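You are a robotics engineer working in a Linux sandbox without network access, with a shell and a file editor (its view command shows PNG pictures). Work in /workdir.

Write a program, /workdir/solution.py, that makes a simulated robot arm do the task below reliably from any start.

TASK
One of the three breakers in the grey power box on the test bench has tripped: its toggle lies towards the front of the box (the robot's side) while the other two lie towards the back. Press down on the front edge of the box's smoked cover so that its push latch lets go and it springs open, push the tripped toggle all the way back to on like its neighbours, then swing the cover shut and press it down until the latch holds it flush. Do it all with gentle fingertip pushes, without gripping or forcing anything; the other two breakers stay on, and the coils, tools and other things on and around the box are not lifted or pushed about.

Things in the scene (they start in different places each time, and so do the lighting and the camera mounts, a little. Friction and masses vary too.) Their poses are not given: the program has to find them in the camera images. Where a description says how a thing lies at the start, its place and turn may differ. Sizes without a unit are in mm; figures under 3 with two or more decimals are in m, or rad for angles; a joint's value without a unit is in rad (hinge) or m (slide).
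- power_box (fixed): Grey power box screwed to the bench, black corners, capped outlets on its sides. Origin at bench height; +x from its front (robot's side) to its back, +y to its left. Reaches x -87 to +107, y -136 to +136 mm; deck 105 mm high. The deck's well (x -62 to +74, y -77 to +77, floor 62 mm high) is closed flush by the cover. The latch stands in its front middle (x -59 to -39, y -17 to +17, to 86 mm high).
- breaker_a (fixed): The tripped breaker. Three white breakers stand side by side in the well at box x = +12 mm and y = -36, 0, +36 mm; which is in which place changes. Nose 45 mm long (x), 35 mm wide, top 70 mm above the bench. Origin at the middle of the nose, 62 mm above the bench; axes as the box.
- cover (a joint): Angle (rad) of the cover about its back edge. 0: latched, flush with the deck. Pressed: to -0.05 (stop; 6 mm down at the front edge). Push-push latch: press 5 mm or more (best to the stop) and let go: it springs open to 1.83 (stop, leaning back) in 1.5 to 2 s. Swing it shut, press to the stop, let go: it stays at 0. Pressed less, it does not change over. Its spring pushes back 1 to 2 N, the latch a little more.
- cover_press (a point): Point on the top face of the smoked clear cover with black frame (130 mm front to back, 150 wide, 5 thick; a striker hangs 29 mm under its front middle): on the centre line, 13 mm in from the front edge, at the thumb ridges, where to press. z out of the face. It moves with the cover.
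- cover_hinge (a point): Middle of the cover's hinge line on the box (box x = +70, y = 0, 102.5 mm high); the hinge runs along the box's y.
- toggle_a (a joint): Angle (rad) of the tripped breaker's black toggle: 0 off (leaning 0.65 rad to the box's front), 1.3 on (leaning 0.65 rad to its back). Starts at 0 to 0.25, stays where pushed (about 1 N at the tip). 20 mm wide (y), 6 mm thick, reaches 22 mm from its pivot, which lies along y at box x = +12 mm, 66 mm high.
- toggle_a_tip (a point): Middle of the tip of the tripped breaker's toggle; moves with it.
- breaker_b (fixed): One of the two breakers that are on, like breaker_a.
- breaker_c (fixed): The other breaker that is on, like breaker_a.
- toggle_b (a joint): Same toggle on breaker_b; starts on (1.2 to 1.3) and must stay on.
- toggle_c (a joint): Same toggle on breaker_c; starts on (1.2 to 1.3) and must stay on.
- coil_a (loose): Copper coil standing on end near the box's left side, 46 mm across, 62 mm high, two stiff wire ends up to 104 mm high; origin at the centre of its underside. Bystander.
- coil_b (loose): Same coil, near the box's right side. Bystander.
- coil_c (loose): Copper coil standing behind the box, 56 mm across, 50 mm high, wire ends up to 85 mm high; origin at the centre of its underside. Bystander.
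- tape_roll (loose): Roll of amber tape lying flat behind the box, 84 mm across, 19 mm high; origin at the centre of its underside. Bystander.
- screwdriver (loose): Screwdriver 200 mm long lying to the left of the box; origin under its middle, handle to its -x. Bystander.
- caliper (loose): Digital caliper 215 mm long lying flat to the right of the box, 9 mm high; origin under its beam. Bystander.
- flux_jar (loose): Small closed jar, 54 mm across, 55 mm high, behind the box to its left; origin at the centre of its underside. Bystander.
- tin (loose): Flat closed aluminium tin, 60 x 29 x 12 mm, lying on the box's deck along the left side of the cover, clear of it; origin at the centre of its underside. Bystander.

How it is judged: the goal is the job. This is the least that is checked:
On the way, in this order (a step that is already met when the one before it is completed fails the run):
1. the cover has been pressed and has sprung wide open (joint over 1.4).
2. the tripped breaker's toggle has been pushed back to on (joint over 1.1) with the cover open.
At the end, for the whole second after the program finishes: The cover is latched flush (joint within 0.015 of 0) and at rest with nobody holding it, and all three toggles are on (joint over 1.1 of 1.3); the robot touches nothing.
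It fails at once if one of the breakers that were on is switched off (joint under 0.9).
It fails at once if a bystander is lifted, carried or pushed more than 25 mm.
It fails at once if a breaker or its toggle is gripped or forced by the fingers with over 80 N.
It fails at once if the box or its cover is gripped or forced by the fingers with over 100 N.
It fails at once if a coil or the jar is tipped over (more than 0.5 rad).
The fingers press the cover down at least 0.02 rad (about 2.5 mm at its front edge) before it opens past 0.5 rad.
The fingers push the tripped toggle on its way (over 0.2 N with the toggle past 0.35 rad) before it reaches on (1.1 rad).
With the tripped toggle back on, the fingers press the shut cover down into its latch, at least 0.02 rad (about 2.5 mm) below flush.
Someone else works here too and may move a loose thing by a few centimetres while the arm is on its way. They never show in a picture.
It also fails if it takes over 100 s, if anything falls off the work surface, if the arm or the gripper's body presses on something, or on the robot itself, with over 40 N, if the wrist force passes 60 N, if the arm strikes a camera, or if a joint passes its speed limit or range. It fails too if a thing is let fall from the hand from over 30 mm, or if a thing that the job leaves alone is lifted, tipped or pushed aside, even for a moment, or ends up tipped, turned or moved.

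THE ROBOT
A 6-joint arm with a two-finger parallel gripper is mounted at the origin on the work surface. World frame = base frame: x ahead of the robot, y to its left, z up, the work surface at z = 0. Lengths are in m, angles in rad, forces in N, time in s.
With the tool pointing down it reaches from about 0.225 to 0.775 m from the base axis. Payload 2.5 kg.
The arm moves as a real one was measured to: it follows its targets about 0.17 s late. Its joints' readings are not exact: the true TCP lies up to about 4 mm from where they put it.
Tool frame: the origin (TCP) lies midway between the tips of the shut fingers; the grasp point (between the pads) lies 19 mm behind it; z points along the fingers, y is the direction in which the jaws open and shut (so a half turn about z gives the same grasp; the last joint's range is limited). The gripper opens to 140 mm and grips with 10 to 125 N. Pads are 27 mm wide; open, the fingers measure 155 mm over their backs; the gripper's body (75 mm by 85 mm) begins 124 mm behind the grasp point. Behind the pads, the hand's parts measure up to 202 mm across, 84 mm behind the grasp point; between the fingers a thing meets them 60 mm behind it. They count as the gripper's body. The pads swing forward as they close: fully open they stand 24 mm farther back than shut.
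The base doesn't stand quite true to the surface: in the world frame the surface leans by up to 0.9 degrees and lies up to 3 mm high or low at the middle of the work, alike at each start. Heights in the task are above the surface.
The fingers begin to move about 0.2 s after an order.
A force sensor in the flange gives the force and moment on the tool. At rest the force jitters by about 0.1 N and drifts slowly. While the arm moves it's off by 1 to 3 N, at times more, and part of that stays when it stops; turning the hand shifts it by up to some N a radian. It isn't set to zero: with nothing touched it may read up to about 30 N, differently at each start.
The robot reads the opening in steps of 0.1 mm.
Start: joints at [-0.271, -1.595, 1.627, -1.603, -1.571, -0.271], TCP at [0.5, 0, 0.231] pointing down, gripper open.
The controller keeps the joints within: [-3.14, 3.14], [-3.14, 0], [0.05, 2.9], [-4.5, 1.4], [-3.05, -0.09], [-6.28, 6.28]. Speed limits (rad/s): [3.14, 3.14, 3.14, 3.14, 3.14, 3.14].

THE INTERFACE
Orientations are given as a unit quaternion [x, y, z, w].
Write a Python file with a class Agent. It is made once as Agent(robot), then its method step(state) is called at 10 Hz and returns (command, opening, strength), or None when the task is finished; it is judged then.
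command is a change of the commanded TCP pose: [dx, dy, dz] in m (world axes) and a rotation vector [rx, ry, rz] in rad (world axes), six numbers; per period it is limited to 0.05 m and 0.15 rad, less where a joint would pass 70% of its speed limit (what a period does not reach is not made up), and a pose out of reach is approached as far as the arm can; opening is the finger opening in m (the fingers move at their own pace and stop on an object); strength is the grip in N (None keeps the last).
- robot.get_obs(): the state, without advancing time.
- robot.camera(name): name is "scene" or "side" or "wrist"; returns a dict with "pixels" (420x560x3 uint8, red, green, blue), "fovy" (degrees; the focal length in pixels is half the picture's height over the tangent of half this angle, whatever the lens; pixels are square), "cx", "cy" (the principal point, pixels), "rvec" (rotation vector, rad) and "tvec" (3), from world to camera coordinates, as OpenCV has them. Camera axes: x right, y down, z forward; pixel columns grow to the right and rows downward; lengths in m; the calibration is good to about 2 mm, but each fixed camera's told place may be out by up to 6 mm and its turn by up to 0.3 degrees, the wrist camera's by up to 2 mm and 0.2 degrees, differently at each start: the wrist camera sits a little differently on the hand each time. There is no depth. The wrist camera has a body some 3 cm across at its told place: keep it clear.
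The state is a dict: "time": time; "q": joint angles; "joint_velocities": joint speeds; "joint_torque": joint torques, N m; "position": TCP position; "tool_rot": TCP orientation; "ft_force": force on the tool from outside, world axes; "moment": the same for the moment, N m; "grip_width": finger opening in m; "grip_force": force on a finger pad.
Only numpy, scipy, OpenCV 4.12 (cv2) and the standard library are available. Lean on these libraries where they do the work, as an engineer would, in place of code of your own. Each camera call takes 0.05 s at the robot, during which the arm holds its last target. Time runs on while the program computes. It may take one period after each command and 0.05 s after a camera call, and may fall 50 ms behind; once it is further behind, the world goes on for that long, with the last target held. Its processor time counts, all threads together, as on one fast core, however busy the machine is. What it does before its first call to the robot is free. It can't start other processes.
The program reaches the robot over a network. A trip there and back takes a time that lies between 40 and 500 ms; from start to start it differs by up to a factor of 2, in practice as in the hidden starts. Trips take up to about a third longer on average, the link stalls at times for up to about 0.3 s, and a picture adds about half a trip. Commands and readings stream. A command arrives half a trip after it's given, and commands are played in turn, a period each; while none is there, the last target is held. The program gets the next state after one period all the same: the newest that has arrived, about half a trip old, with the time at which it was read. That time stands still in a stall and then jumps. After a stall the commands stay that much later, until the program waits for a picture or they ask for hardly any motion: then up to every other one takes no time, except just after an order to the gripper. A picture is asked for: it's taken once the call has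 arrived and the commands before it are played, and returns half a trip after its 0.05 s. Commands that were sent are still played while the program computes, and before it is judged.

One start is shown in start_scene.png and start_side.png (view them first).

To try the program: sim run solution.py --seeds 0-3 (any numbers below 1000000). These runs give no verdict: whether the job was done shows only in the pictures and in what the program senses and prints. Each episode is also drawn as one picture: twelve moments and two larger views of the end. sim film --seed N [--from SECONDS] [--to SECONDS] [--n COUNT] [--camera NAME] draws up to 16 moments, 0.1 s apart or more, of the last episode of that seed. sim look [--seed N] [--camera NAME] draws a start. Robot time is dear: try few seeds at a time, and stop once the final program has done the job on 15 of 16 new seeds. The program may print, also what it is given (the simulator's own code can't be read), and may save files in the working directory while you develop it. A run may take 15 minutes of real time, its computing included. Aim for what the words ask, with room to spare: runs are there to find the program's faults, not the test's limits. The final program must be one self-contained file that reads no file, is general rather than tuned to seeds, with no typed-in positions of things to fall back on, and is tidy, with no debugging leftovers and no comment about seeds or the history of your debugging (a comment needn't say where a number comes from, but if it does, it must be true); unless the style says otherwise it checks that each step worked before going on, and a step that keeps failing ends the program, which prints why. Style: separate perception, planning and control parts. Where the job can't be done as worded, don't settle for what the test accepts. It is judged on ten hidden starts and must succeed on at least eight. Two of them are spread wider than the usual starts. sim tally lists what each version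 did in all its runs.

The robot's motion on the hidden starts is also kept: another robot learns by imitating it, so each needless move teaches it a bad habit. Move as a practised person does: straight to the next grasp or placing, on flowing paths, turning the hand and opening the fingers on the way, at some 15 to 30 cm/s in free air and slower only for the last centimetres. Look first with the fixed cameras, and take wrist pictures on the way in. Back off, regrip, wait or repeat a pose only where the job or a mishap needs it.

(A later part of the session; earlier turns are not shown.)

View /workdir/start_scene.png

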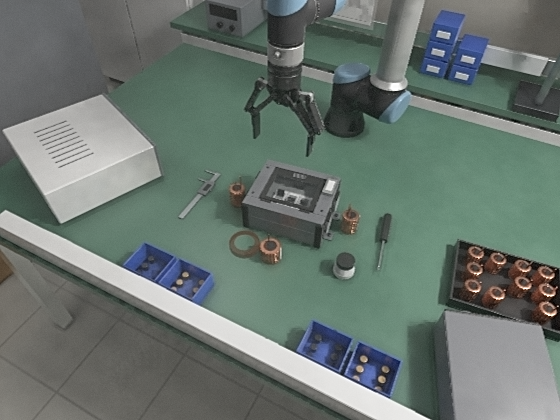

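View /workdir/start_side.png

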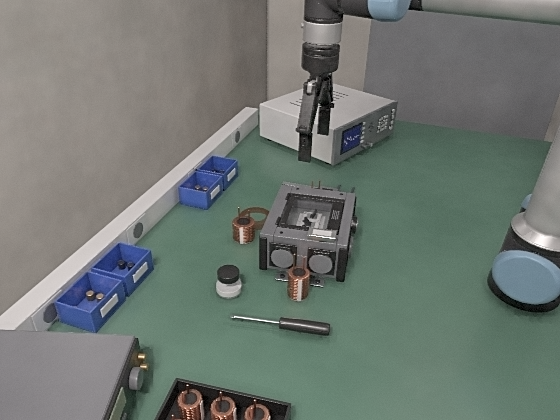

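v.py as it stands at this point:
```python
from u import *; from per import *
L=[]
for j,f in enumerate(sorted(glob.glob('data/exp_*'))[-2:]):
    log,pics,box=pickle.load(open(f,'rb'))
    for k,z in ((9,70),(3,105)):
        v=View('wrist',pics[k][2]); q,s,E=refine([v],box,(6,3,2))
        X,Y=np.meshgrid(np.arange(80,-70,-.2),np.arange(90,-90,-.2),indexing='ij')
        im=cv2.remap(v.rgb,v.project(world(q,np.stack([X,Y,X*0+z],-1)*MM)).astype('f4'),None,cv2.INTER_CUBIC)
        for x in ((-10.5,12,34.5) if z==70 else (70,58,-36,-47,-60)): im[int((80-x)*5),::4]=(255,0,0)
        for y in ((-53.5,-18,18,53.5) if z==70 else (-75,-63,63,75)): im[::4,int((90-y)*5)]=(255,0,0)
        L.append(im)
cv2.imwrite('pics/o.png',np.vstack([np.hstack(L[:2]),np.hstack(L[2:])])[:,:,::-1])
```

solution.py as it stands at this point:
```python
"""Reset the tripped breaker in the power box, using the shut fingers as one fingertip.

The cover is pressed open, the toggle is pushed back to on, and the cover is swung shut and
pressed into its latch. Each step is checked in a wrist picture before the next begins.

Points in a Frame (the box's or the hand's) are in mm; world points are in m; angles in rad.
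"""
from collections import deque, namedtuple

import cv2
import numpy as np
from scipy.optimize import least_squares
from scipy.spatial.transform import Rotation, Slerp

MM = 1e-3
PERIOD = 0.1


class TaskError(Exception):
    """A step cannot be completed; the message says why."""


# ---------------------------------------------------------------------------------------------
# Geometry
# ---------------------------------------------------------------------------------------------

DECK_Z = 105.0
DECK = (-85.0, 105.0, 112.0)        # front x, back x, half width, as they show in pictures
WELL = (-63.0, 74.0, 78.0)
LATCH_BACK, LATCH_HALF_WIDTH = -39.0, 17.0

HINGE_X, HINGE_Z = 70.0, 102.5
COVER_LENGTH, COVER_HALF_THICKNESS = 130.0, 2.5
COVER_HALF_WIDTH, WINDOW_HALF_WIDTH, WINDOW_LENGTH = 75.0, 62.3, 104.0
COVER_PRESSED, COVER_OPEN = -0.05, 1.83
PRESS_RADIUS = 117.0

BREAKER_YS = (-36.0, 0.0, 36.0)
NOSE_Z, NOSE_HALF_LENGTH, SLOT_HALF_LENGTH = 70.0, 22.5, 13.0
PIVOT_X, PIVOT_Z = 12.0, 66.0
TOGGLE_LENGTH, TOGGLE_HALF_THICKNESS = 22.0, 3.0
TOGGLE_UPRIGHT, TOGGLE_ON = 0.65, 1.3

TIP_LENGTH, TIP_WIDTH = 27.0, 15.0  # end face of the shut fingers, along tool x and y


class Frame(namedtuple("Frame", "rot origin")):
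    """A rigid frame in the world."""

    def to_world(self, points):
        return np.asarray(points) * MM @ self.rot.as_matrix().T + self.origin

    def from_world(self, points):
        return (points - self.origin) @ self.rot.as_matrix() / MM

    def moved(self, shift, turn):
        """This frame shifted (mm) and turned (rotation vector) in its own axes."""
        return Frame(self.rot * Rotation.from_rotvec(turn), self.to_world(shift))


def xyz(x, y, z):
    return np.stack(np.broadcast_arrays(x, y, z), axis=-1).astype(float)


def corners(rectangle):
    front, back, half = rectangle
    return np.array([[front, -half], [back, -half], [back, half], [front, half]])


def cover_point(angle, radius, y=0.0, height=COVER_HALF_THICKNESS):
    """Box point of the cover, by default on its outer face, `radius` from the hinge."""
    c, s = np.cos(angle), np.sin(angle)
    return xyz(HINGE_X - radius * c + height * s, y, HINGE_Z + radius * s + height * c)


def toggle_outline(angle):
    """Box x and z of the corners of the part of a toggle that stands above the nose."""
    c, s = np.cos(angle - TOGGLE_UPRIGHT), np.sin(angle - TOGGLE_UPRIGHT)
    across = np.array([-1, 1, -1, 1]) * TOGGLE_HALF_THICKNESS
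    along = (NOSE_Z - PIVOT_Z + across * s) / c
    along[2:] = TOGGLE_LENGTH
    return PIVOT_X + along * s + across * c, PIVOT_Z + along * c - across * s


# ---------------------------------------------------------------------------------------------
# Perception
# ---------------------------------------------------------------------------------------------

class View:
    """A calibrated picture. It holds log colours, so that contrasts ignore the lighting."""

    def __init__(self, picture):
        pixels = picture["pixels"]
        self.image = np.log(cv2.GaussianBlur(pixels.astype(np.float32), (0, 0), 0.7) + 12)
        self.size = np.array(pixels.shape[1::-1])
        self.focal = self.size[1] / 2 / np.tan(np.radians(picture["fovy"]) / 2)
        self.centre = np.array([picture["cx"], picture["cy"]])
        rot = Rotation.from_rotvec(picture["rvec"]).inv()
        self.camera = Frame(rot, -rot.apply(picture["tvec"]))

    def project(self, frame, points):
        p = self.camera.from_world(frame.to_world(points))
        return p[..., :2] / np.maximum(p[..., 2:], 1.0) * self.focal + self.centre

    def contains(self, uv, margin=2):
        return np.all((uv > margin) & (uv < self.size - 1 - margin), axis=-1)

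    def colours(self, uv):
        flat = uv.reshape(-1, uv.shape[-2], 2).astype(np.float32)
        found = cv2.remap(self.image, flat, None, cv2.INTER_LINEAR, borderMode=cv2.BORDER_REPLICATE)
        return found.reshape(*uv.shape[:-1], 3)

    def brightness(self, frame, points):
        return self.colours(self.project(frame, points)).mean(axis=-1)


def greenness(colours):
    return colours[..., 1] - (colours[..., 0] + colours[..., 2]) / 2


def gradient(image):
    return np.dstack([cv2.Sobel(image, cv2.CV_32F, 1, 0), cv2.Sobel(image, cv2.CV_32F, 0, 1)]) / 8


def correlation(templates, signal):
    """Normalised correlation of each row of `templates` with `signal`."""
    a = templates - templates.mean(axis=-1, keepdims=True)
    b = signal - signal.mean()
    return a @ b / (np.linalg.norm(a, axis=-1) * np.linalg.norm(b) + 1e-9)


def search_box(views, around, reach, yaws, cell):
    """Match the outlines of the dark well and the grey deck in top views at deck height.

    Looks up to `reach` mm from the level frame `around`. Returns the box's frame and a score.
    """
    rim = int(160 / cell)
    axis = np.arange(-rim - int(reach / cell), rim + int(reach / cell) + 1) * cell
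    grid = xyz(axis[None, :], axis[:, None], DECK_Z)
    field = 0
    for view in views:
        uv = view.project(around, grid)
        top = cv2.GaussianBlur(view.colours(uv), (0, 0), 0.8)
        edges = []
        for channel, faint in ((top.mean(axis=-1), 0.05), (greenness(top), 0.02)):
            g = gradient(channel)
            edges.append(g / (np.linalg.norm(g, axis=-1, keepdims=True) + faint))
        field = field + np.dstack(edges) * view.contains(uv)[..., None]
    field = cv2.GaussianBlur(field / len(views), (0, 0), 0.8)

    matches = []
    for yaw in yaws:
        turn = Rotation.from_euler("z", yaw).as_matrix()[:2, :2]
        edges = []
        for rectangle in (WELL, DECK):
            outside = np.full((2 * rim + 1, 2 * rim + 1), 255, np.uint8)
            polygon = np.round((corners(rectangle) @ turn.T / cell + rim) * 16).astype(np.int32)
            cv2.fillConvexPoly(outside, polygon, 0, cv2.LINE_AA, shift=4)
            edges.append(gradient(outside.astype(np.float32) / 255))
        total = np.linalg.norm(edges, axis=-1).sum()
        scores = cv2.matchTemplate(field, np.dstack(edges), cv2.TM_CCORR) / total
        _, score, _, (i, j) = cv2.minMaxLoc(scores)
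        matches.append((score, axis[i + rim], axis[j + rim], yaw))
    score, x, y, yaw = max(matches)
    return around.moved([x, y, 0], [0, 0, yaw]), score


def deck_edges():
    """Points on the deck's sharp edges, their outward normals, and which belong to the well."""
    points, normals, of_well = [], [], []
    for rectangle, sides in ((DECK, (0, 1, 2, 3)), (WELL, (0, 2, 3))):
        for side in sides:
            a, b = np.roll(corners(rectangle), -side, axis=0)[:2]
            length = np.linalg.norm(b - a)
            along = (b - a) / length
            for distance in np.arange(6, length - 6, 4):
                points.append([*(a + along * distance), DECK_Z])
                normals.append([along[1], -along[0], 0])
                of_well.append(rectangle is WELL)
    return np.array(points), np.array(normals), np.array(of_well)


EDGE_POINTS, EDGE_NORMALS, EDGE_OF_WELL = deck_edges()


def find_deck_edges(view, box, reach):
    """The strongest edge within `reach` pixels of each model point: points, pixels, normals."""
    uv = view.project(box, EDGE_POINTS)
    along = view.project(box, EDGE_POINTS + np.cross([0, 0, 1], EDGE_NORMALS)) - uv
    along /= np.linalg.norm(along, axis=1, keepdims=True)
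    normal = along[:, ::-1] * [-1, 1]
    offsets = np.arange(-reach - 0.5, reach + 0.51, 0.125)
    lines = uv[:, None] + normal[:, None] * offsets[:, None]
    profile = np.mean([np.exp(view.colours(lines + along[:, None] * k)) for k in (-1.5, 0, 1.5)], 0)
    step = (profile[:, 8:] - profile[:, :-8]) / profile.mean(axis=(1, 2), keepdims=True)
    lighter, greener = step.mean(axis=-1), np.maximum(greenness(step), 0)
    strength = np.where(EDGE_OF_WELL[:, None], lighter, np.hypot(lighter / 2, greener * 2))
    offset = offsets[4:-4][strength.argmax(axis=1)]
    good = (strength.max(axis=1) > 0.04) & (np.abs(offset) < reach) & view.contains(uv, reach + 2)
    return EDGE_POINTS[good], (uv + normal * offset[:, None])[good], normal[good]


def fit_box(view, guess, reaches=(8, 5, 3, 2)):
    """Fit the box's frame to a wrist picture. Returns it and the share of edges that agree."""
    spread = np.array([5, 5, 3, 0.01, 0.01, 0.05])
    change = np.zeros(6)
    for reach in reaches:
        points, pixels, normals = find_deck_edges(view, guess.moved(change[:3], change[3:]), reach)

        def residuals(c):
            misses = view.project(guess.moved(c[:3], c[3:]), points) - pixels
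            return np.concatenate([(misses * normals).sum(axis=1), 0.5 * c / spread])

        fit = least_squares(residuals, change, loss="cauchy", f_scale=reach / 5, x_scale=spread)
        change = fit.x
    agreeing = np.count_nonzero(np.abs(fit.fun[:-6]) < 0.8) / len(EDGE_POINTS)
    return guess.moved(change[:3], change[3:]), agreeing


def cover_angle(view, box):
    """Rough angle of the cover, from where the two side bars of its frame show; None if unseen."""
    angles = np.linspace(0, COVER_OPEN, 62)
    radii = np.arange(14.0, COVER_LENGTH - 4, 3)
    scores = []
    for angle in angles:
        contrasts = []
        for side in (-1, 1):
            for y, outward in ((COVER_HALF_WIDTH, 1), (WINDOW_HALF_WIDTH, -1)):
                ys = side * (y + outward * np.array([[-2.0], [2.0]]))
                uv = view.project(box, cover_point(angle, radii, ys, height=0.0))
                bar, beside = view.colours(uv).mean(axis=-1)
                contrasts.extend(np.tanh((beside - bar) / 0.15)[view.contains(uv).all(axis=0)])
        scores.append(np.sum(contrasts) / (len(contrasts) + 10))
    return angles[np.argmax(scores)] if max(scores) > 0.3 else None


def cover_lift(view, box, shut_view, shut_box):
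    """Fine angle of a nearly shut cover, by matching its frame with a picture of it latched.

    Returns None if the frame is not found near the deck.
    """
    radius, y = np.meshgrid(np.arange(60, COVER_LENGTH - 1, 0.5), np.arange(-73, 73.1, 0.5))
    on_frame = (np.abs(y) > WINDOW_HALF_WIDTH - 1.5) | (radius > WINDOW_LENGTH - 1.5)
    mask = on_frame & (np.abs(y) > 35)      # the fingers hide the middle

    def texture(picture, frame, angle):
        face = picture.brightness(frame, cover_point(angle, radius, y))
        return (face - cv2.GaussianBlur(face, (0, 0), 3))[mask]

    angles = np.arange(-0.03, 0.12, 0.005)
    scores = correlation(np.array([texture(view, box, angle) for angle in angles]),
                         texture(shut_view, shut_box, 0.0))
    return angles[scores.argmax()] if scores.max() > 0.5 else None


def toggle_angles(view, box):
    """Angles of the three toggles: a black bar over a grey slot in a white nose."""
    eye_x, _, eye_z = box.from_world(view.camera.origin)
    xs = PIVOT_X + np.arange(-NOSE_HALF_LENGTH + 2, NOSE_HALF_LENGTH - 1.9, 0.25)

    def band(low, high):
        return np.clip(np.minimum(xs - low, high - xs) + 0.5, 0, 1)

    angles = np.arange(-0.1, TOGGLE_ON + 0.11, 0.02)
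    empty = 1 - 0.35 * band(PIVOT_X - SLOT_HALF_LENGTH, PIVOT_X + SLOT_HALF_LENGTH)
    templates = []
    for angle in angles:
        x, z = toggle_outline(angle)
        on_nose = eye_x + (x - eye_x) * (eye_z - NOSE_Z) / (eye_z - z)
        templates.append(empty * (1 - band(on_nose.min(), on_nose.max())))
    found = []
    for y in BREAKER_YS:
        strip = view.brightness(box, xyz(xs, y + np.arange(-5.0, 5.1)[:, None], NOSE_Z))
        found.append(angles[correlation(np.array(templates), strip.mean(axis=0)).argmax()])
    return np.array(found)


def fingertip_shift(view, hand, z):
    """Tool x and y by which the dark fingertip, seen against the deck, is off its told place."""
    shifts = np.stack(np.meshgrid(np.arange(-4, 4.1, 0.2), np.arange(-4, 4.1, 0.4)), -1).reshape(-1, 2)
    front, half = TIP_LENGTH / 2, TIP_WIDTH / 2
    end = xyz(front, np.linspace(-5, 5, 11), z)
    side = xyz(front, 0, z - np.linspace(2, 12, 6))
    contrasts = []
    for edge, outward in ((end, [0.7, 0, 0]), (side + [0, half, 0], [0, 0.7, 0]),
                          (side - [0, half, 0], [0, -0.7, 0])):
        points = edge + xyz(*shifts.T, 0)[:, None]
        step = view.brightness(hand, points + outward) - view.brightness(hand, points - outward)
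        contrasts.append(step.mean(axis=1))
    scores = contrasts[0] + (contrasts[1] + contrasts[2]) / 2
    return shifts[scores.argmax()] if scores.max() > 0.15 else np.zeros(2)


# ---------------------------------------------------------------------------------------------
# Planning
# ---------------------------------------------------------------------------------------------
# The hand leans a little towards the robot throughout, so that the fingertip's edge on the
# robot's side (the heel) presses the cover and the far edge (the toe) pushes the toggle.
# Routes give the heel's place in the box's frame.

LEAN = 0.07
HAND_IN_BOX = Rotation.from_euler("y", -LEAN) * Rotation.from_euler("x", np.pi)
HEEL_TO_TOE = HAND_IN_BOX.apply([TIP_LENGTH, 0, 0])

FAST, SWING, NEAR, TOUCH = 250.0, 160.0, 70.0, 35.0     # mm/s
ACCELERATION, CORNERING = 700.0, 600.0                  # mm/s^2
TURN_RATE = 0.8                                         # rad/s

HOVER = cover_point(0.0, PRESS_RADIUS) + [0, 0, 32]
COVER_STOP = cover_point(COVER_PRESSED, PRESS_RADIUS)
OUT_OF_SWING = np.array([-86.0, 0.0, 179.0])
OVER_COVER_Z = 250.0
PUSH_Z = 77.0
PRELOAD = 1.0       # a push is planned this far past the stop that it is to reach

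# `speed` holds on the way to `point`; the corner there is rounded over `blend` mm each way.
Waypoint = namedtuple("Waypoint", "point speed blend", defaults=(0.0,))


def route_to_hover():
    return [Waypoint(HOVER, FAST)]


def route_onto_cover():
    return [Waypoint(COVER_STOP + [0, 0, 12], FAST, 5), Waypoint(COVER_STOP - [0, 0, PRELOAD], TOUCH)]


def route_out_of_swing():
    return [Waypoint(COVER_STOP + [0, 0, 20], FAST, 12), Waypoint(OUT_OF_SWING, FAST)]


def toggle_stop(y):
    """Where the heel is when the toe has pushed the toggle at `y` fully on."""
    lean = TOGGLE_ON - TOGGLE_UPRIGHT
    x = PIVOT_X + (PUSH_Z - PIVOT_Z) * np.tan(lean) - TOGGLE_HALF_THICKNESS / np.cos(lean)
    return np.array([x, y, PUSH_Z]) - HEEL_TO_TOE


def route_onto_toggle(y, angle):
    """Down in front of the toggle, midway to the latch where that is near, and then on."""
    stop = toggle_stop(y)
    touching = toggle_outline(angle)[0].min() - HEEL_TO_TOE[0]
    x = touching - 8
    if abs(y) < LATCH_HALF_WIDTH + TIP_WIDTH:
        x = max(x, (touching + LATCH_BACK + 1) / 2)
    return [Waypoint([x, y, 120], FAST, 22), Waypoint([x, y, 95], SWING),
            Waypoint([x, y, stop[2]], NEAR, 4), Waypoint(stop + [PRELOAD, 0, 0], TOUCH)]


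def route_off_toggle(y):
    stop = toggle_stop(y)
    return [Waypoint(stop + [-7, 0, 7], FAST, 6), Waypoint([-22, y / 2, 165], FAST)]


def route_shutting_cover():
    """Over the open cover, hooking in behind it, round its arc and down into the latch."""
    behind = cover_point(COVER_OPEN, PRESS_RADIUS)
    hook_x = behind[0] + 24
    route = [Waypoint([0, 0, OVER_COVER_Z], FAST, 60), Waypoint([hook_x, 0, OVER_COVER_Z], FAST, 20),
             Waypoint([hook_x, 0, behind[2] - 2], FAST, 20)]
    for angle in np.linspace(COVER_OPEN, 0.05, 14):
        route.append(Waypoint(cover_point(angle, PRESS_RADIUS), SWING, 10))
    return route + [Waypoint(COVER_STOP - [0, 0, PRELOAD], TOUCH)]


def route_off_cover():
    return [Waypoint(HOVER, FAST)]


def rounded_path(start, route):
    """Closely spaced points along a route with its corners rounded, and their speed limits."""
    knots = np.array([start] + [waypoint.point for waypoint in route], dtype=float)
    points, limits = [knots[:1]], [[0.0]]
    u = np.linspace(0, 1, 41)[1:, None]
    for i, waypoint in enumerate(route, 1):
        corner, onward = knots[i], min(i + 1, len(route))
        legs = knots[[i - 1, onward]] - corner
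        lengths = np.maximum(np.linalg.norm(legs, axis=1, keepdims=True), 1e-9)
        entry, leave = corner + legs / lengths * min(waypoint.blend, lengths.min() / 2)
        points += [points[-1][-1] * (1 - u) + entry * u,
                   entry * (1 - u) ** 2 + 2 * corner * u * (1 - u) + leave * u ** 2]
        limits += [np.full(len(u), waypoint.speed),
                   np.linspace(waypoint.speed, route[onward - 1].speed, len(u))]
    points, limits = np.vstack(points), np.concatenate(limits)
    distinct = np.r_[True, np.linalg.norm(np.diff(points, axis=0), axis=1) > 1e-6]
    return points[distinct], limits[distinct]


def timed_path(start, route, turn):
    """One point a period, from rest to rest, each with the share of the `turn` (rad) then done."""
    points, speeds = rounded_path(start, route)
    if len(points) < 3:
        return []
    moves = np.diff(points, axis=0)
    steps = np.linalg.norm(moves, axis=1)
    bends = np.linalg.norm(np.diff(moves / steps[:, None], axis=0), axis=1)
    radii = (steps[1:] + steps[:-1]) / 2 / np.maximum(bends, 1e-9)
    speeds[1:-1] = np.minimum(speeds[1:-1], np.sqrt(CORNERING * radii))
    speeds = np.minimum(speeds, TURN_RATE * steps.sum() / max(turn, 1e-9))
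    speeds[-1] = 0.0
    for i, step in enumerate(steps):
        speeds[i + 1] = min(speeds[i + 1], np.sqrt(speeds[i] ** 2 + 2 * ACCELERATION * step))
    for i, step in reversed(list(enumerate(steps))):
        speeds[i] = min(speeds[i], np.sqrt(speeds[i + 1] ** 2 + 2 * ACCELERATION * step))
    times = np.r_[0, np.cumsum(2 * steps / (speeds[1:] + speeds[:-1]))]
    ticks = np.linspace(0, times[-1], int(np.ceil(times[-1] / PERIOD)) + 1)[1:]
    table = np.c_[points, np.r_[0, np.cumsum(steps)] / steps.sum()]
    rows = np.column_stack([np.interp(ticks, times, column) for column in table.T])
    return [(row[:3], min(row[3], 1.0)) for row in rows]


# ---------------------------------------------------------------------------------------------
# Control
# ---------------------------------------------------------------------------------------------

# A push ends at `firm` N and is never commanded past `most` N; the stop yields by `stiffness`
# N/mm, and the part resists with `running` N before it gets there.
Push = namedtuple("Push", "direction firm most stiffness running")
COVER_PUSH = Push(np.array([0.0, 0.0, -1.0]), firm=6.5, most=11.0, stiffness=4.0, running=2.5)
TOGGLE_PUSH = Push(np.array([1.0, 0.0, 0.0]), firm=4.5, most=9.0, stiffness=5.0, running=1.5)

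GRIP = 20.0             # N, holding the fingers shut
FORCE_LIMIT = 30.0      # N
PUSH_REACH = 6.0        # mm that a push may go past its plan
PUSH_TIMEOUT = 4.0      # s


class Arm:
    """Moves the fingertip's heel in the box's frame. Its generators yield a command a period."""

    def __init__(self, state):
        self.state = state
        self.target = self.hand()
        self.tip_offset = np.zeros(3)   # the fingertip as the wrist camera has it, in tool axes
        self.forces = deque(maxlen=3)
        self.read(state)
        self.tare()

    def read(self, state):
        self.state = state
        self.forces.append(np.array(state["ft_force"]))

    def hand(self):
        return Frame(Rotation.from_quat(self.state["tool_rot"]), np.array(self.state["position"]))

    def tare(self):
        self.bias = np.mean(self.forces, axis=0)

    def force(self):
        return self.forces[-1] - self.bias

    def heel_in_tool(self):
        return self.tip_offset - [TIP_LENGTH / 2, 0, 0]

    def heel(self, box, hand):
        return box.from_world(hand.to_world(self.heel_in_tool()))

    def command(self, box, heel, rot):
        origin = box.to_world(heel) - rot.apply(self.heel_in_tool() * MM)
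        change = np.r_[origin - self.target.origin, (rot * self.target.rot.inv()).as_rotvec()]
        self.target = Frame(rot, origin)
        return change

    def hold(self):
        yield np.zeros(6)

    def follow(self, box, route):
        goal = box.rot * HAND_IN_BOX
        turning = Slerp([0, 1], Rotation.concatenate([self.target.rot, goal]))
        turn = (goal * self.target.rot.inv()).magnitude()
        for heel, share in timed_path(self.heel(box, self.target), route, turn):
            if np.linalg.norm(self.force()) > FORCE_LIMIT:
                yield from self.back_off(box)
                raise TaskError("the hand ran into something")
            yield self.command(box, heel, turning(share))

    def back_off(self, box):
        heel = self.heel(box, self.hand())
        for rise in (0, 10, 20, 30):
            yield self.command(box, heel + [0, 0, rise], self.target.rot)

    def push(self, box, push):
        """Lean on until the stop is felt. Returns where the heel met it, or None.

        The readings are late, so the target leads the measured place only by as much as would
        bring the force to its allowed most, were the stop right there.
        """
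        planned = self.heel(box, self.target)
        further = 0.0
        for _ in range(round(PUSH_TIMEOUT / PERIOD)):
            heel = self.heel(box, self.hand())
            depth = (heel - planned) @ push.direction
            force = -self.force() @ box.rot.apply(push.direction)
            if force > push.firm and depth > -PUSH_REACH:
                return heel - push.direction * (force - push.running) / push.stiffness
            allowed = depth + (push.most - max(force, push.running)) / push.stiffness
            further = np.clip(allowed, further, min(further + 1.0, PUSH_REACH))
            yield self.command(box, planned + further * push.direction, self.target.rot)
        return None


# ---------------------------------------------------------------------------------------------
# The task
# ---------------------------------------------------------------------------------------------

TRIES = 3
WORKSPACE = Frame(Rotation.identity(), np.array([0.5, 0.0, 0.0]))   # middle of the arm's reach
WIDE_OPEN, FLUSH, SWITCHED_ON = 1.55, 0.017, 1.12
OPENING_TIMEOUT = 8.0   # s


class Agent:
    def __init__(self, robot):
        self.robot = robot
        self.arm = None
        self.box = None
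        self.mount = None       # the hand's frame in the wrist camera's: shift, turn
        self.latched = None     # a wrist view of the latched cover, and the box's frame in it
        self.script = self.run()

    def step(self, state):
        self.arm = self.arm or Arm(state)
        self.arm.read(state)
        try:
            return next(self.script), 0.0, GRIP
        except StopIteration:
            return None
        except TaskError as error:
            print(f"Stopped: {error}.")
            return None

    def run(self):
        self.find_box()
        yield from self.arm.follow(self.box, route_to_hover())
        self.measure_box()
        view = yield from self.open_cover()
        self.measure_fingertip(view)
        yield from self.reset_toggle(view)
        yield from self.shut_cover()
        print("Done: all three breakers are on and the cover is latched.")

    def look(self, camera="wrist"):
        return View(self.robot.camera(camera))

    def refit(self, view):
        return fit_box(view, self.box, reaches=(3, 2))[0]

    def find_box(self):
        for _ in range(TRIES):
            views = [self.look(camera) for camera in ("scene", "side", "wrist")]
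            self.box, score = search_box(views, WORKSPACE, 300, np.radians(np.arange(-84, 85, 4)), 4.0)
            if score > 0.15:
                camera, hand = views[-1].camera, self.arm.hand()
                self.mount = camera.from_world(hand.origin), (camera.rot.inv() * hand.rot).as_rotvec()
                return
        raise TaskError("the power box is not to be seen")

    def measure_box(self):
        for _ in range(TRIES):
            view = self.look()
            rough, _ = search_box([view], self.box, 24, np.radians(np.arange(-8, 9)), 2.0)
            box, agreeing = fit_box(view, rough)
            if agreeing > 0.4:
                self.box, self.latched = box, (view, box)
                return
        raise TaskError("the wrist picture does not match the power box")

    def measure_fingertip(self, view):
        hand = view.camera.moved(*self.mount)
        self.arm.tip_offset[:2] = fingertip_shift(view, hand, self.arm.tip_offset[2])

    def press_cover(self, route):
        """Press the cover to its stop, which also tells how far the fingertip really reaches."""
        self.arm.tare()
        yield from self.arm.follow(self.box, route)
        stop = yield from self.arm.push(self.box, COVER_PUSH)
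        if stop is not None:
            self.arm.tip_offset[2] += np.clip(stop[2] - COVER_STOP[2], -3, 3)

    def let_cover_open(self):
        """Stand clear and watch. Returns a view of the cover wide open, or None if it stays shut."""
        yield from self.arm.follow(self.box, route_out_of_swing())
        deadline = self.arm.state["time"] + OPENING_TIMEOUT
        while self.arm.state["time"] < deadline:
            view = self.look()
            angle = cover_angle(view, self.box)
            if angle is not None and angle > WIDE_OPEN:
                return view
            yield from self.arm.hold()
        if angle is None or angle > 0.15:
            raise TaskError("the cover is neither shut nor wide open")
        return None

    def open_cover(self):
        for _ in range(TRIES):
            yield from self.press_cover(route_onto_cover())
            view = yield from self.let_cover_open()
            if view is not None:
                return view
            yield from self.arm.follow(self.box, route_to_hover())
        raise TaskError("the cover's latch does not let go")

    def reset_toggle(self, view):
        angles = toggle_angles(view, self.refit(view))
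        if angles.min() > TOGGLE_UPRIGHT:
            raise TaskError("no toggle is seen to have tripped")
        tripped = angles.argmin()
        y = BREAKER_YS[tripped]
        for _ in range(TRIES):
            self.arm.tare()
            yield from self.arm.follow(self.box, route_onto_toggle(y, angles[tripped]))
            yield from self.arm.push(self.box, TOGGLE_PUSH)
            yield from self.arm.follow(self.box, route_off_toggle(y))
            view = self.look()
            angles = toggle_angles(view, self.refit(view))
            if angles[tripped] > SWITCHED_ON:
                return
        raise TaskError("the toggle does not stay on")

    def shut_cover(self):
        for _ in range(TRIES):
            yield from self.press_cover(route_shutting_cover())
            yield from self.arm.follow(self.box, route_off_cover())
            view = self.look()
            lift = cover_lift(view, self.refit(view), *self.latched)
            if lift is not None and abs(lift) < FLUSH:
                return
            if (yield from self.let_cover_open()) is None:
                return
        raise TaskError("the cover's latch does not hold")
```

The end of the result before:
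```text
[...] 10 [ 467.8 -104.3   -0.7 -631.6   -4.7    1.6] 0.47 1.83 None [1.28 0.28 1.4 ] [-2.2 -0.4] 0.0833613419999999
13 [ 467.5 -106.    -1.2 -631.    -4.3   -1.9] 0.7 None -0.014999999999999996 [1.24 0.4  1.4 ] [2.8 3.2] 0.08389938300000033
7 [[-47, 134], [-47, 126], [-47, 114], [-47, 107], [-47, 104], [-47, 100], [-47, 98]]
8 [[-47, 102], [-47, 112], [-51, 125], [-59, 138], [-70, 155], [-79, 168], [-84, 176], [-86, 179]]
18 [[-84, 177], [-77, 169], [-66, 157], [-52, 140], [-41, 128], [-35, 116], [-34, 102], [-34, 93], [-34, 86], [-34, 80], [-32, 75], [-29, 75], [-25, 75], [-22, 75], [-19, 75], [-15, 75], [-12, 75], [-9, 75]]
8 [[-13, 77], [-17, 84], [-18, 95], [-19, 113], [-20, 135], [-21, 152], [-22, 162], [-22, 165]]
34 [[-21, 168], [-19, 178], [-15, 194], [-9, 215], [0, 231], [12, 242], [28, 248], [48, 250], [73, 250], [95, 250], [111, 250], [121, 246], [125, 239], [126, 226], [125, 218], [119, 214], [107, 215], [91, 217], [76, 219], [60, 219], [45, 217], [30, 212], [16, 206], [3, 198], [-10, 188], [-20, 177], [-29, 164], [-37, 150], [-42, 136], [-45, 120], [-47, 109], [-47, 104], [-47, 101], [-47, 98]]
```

```bash
cd /workdir; cat > v.py <<'E'
import pickle,glob,time
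from solution import *
np.set_printoptions(precision=2,suppress=True,linewidth=200)
L=[]
for f in sorted(glob.glob('data/exp_*')):
    log,pics,box=pickle.load(open(f,'rb'))
    V=[View(p[2]) for p in pics]
    b=Frame(Rotation.from_euler('ZYX',box[3:]),box[:3]-[0,0,.0047]); b=fit_box(V[3],b)[0]
    for k in (3,13):
        q=fit_box(V[k],b,(3,2))[0]; print(q.from_world(V[k].camera.origin))
        X,Y=np.meshgrid(np.arange(-20,-70,-.1),np.arange(90,-90,-.1),indexing='ij')
        im=cv2.remap(pics[k][2]['pixels'],V[k].project(q,xyz(X,Y,105)).astype('f4'),None,cv2.INTER_CUBIC)
        for x in (-34,-47,-60): im[int((-20-x)*10),::4]=(255,0,0)
        for y in (-75,-62.3,62.3,75): im[::4,int((90-y)*10)]=(255,0,0)
        L.append(im)
cv2.imwrite('pics/o.png',np.vstack(L)[:,:,::-1])
E
python3 v.py
```

View /workdir/pics/o.png

```text
[ 21.1  -10.03 371.56]
[ 20.73  -9.15 369.61]
[ 21.13  -4.96 371.12]
[ 21.97  -7.22 369.34]
```

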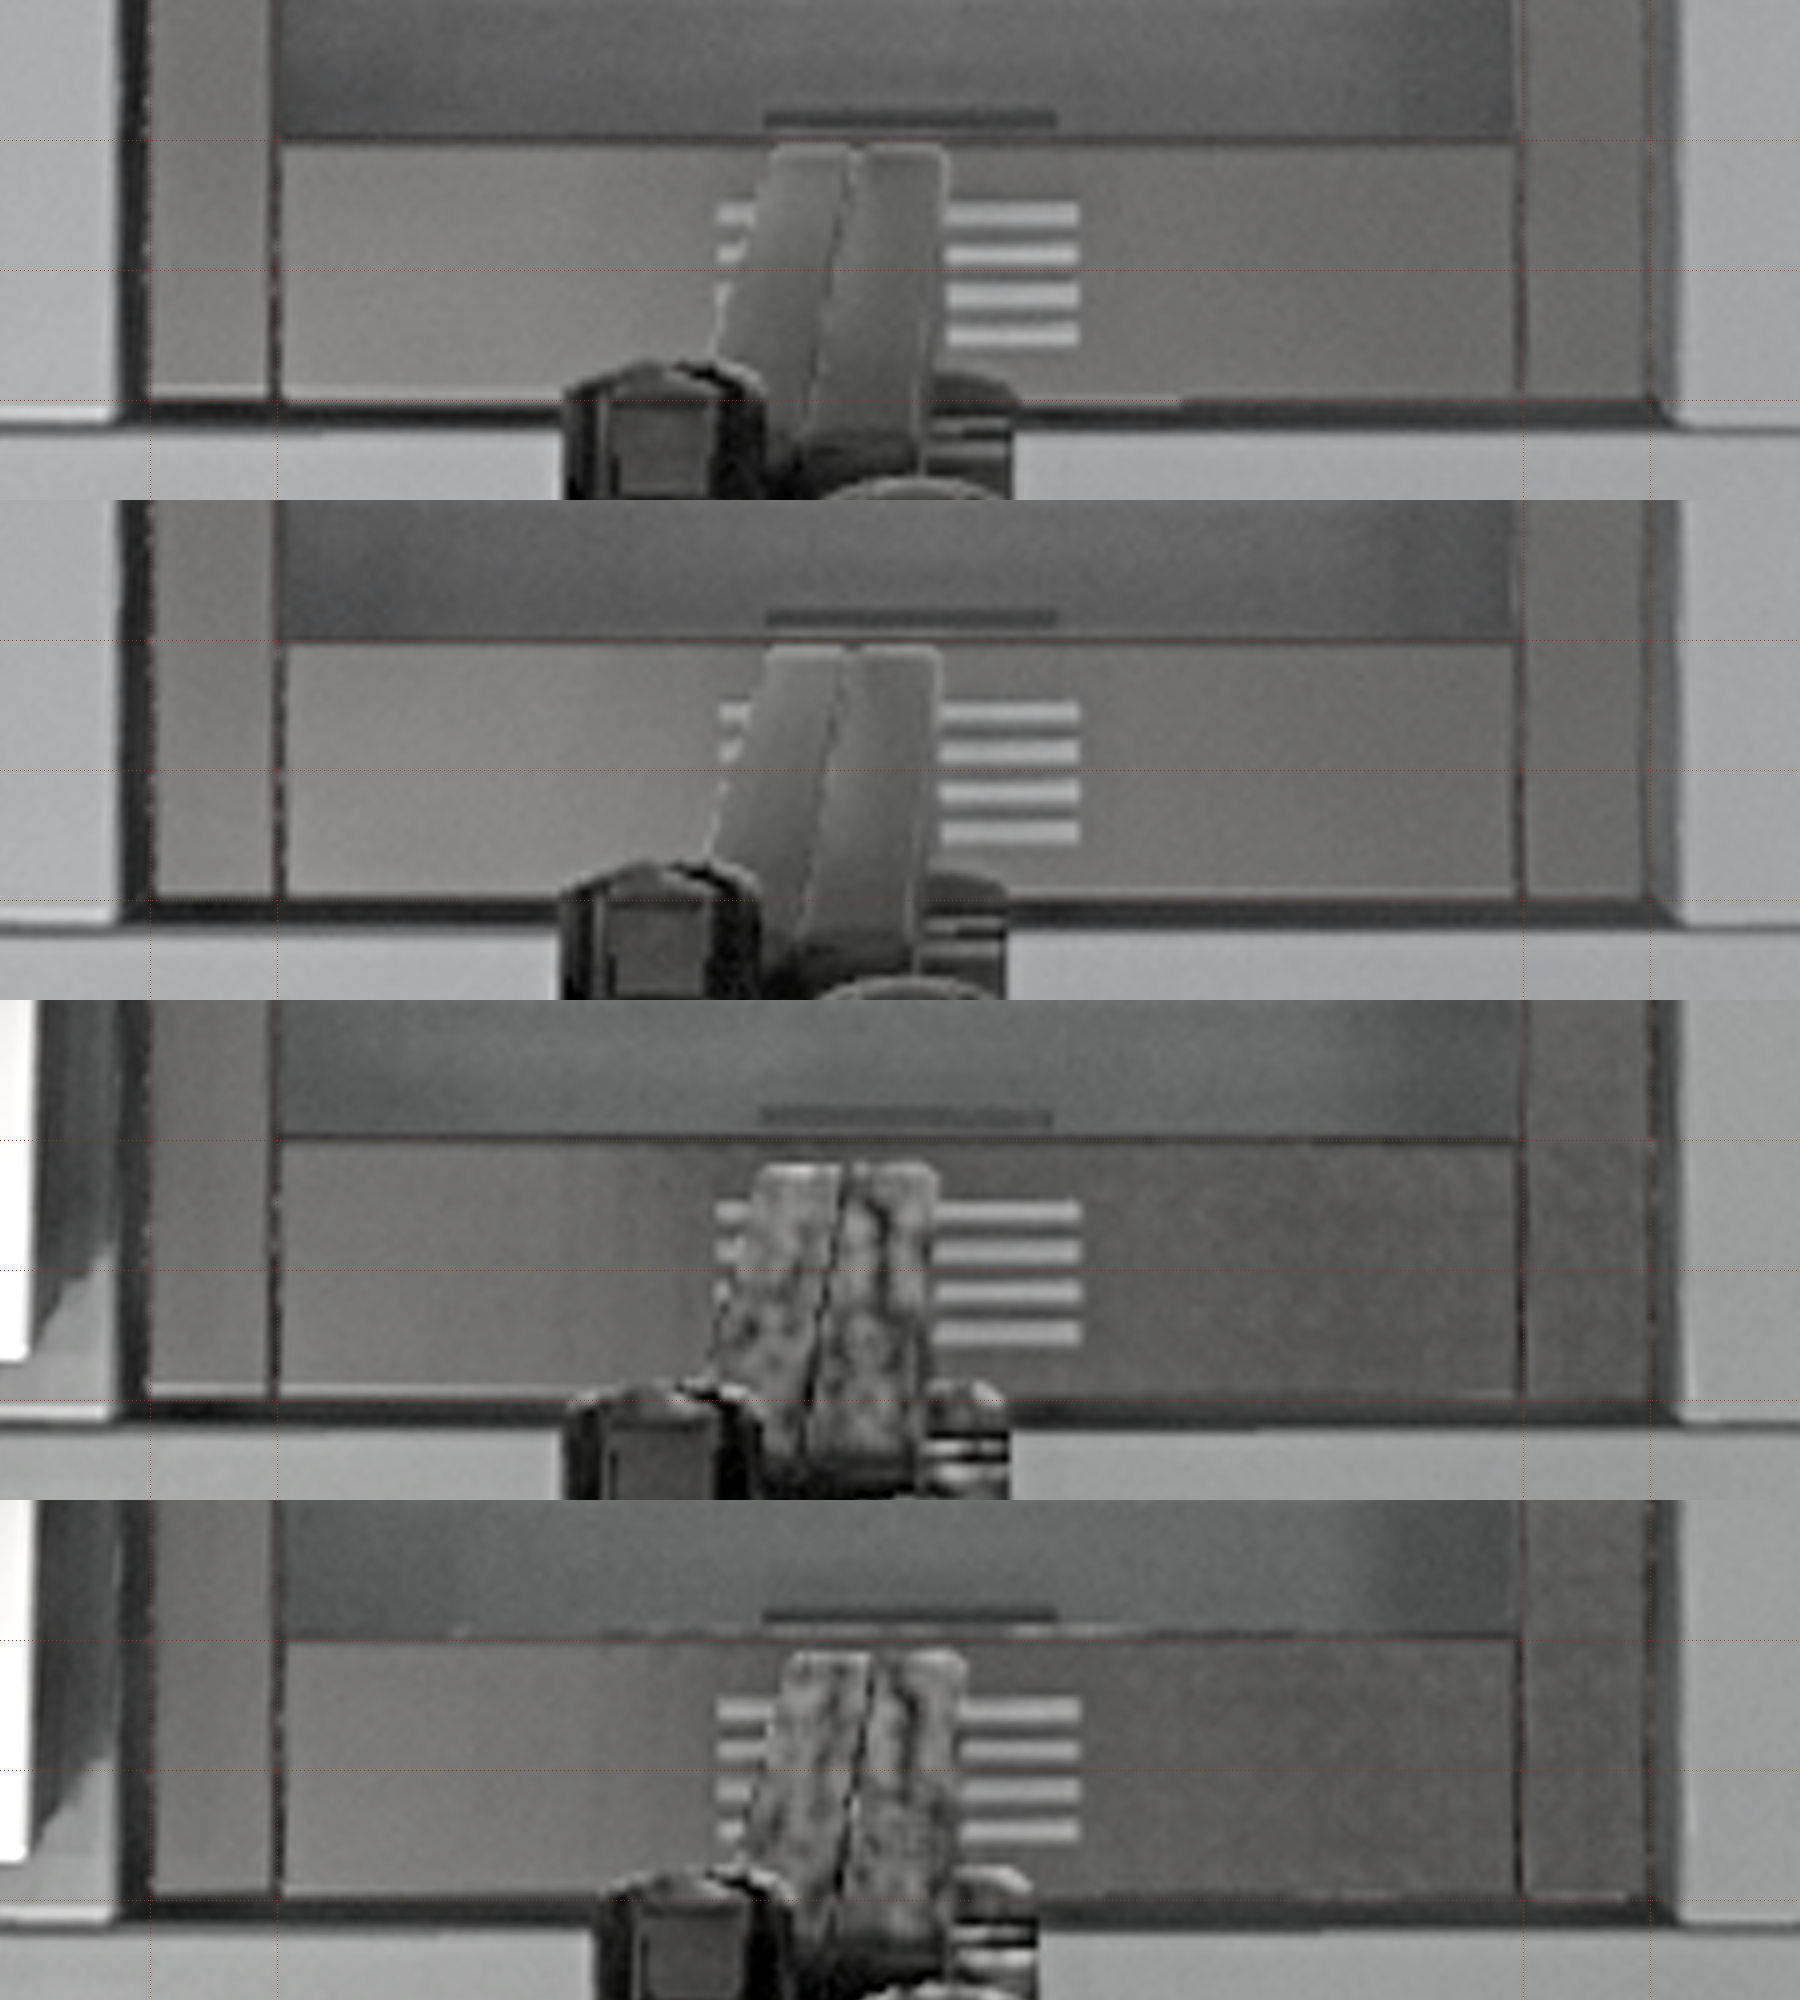

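```bash
cd /workdir; python3 - <<'E'
s=open('solution.py').read()
s=s.replace('''TOGGLE_LENGTH, TOGGLE_HALF_THICKNESS = 22.0, 3.0''','''TOGGLE_LENGTH, TOGGLE_HALF_THICKNESS, HUB_HALF_LENGTH = 22.0, 3.0, 4.0''')
a=s.index('def toggle_outline'); b=s.index('# -----',a)
s=s[:a]+'''def toggle_outline(angle):
    """Box x and z of a toggle's corners: two at its tip, two where its hub meets the nose."""
    c, s = np.cos(angle - TOGGLE_UPRIGHT), np.sin(angle - TOGGLE_UPRIGHT)
    sides = np.array([-1.0, 1.0])
    x = np.r_[TOGGLE_LENGTH * s + sides * TOGGLE_HALF_THICKNESS * c, sides * HUB_HALF_LENGTH]
    z = np.r_[PIVOT_Z + TOGGLE_LENGTH * c - sides * TOGGLE_HALF_THICKNESS * s, NOSE_Z, NOSE_Z]
    return PIVOT_X + x, z


'''+s[b:]
open('solution.py','w').write(s)
E
cat > tail.py <<'E'


import pickle, time, os
_Base = Agent
EXTRA = 0
class _Rob:
    def __init__(s, r, pics): s.r=r; s.pics=pics; s.tag=''
    def camera(s, n):
        c=s.r.camera(n); s.pics.append((s.tag,n,c,s.r.get_obs())); return c
    def get_obs(s): return s.r.get_obs()
def _spy(name):
    f=globals()[name]
    def g(*a,**k):
        r=f(*a,**k); _ev.append((name,_now[0],r[1] if name in('fit_box','search_box') else r)); return r
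    globals()[name]=g
_ev=[]; _now=[0]
for _n in ('cover_angle','cover_lift','toggle_angles','fingertip_shift','fit_box','search_box'): _spy(_n)
_push=Arm.push
def push(s,box,p):
    t=s.state['time']; r=yield from _push(s,box,p); _ev.append(('push',_now[0],(round(s.state['time']-t,2),r))); return r
Arm.push=push
class Agent(_Base):
    def __init__(s, robot):
        s.pics=[]; s.log=[]; super().__init__(_Rob(robot,s.pics))
    def run(s):
        yield from super().run()
        for i in range(EXTRA):
            v=s.look(); cover_lift(v,s.refit(v),*s.latched); yield from s.arm.hold()
    def step(s, st):
        _now[0]=st['time']; r=super().step(st)
        if s.box is not None: s.log.append((st['time'],s.arm.heel(s.box,s.arm.target),s.arm.heel(s.box,s.arm.hand()),s.box.rot.inv().apply(s.arm.force())))
        if r is None:
            np.set_printoptions(precision=2,suppress=True,linewidth=200)
            name='/workdir/data/run_%d.pkl'%time.time_ns()
            pickle.dump((s.log,s.pics,tuple(s.box),s.arm.tip_offset),open(name,'wb'))
            print(name[-12:],'box',s.box.origin*1e3,s.box.rot.as_euler('ZYX')*1e3,'tip',s.arm.tip_offset)
            out='';last=None
            for n,t,v in _ev:
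                v=round(float(v),3) if isinstance(v,float) else v
                if n=='fit_box': out+=' fit=%s'%v
                else: out+=(' %s'%(v,) if n==last else ' | %s@%.1f %s'%(n,t,v)); last=n
            print(out)
        return r
E
cat solution.py tail.py | sed 's/^EXTRA = 0/EXTRA = 8/' > dbg.py; sim run dbg.py --seeds 0,2
```

```text
seed 0: ran (26.12 s, 1.23 s of it while the program computed)
  peaks (forces smoothed over 0.04 s; joint_speed as a share of its limit): {'wrist_N': 19.89, 'joint_speed': 0.18}
  printed:
    Done: all three breakers are on and the cover is latched.
    54272288.pkl box [ 467.22 -105.98   -1.04] [-629.78   -4.54   -3.35] tip [-3.2  -0.8   0.43]
     | search_box@0.0 0.381 0.425 fit=0.723 | push@4.5 (0.4, array([-46.92,  -0.01, 103.42])) | cover_angle@5.3 0.36 0.36 0.36 0.39 0.9 1.59 | fingertip_shift@8.2 [-3.2 -0.8] fit=0.611 | toggle_angles@8.2 [1.28 0.42 1.4 ] | push@11.5 (1.11, array([-10.06,   0.01,  74.89])) fit=0.473 | toggle_angles@12.4 [1.4 1.4 1.4] | push@18.0 (1.69, array([-46.7 ,  -0.04,  96.58])) fit=0.716 | cover_lift@18.6 -0.01 fit=0.733 -0.01 fit=0.716 -0.01 fit=0.74 -0.01 fit=0.736 -0.01 fit=0.747 -0.01 fit=0.726 -0.01 fit=0.733 -0.01 fit=0.736 -0.01
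seed 2: ran (6.85 s, 0.45 s of it while the program computed)
  peaks (forces smoothed over 0.04 s; joint_speed as a share of its limit): {'wrist_N': 34.63, 'joint_speed': 0.21}
  printed:
    Stopped: the hand ran into something.
    66067616.pkl box [484.65 -59.23  -2.85] [-690.2    -6.88  -10.85] tip [0. 0. 3.]
     | search_box@0.0 0.432 0.428 fit=0.709 | push@4.7 (0.41, array([-46.8 ,   0.2 , 105.59]))
seed 0 drawn, picture: /workdir/pics/film_10_0.png
seed 2 drawn, picture: /workdir/pics/film_10_2.png
2 run
```

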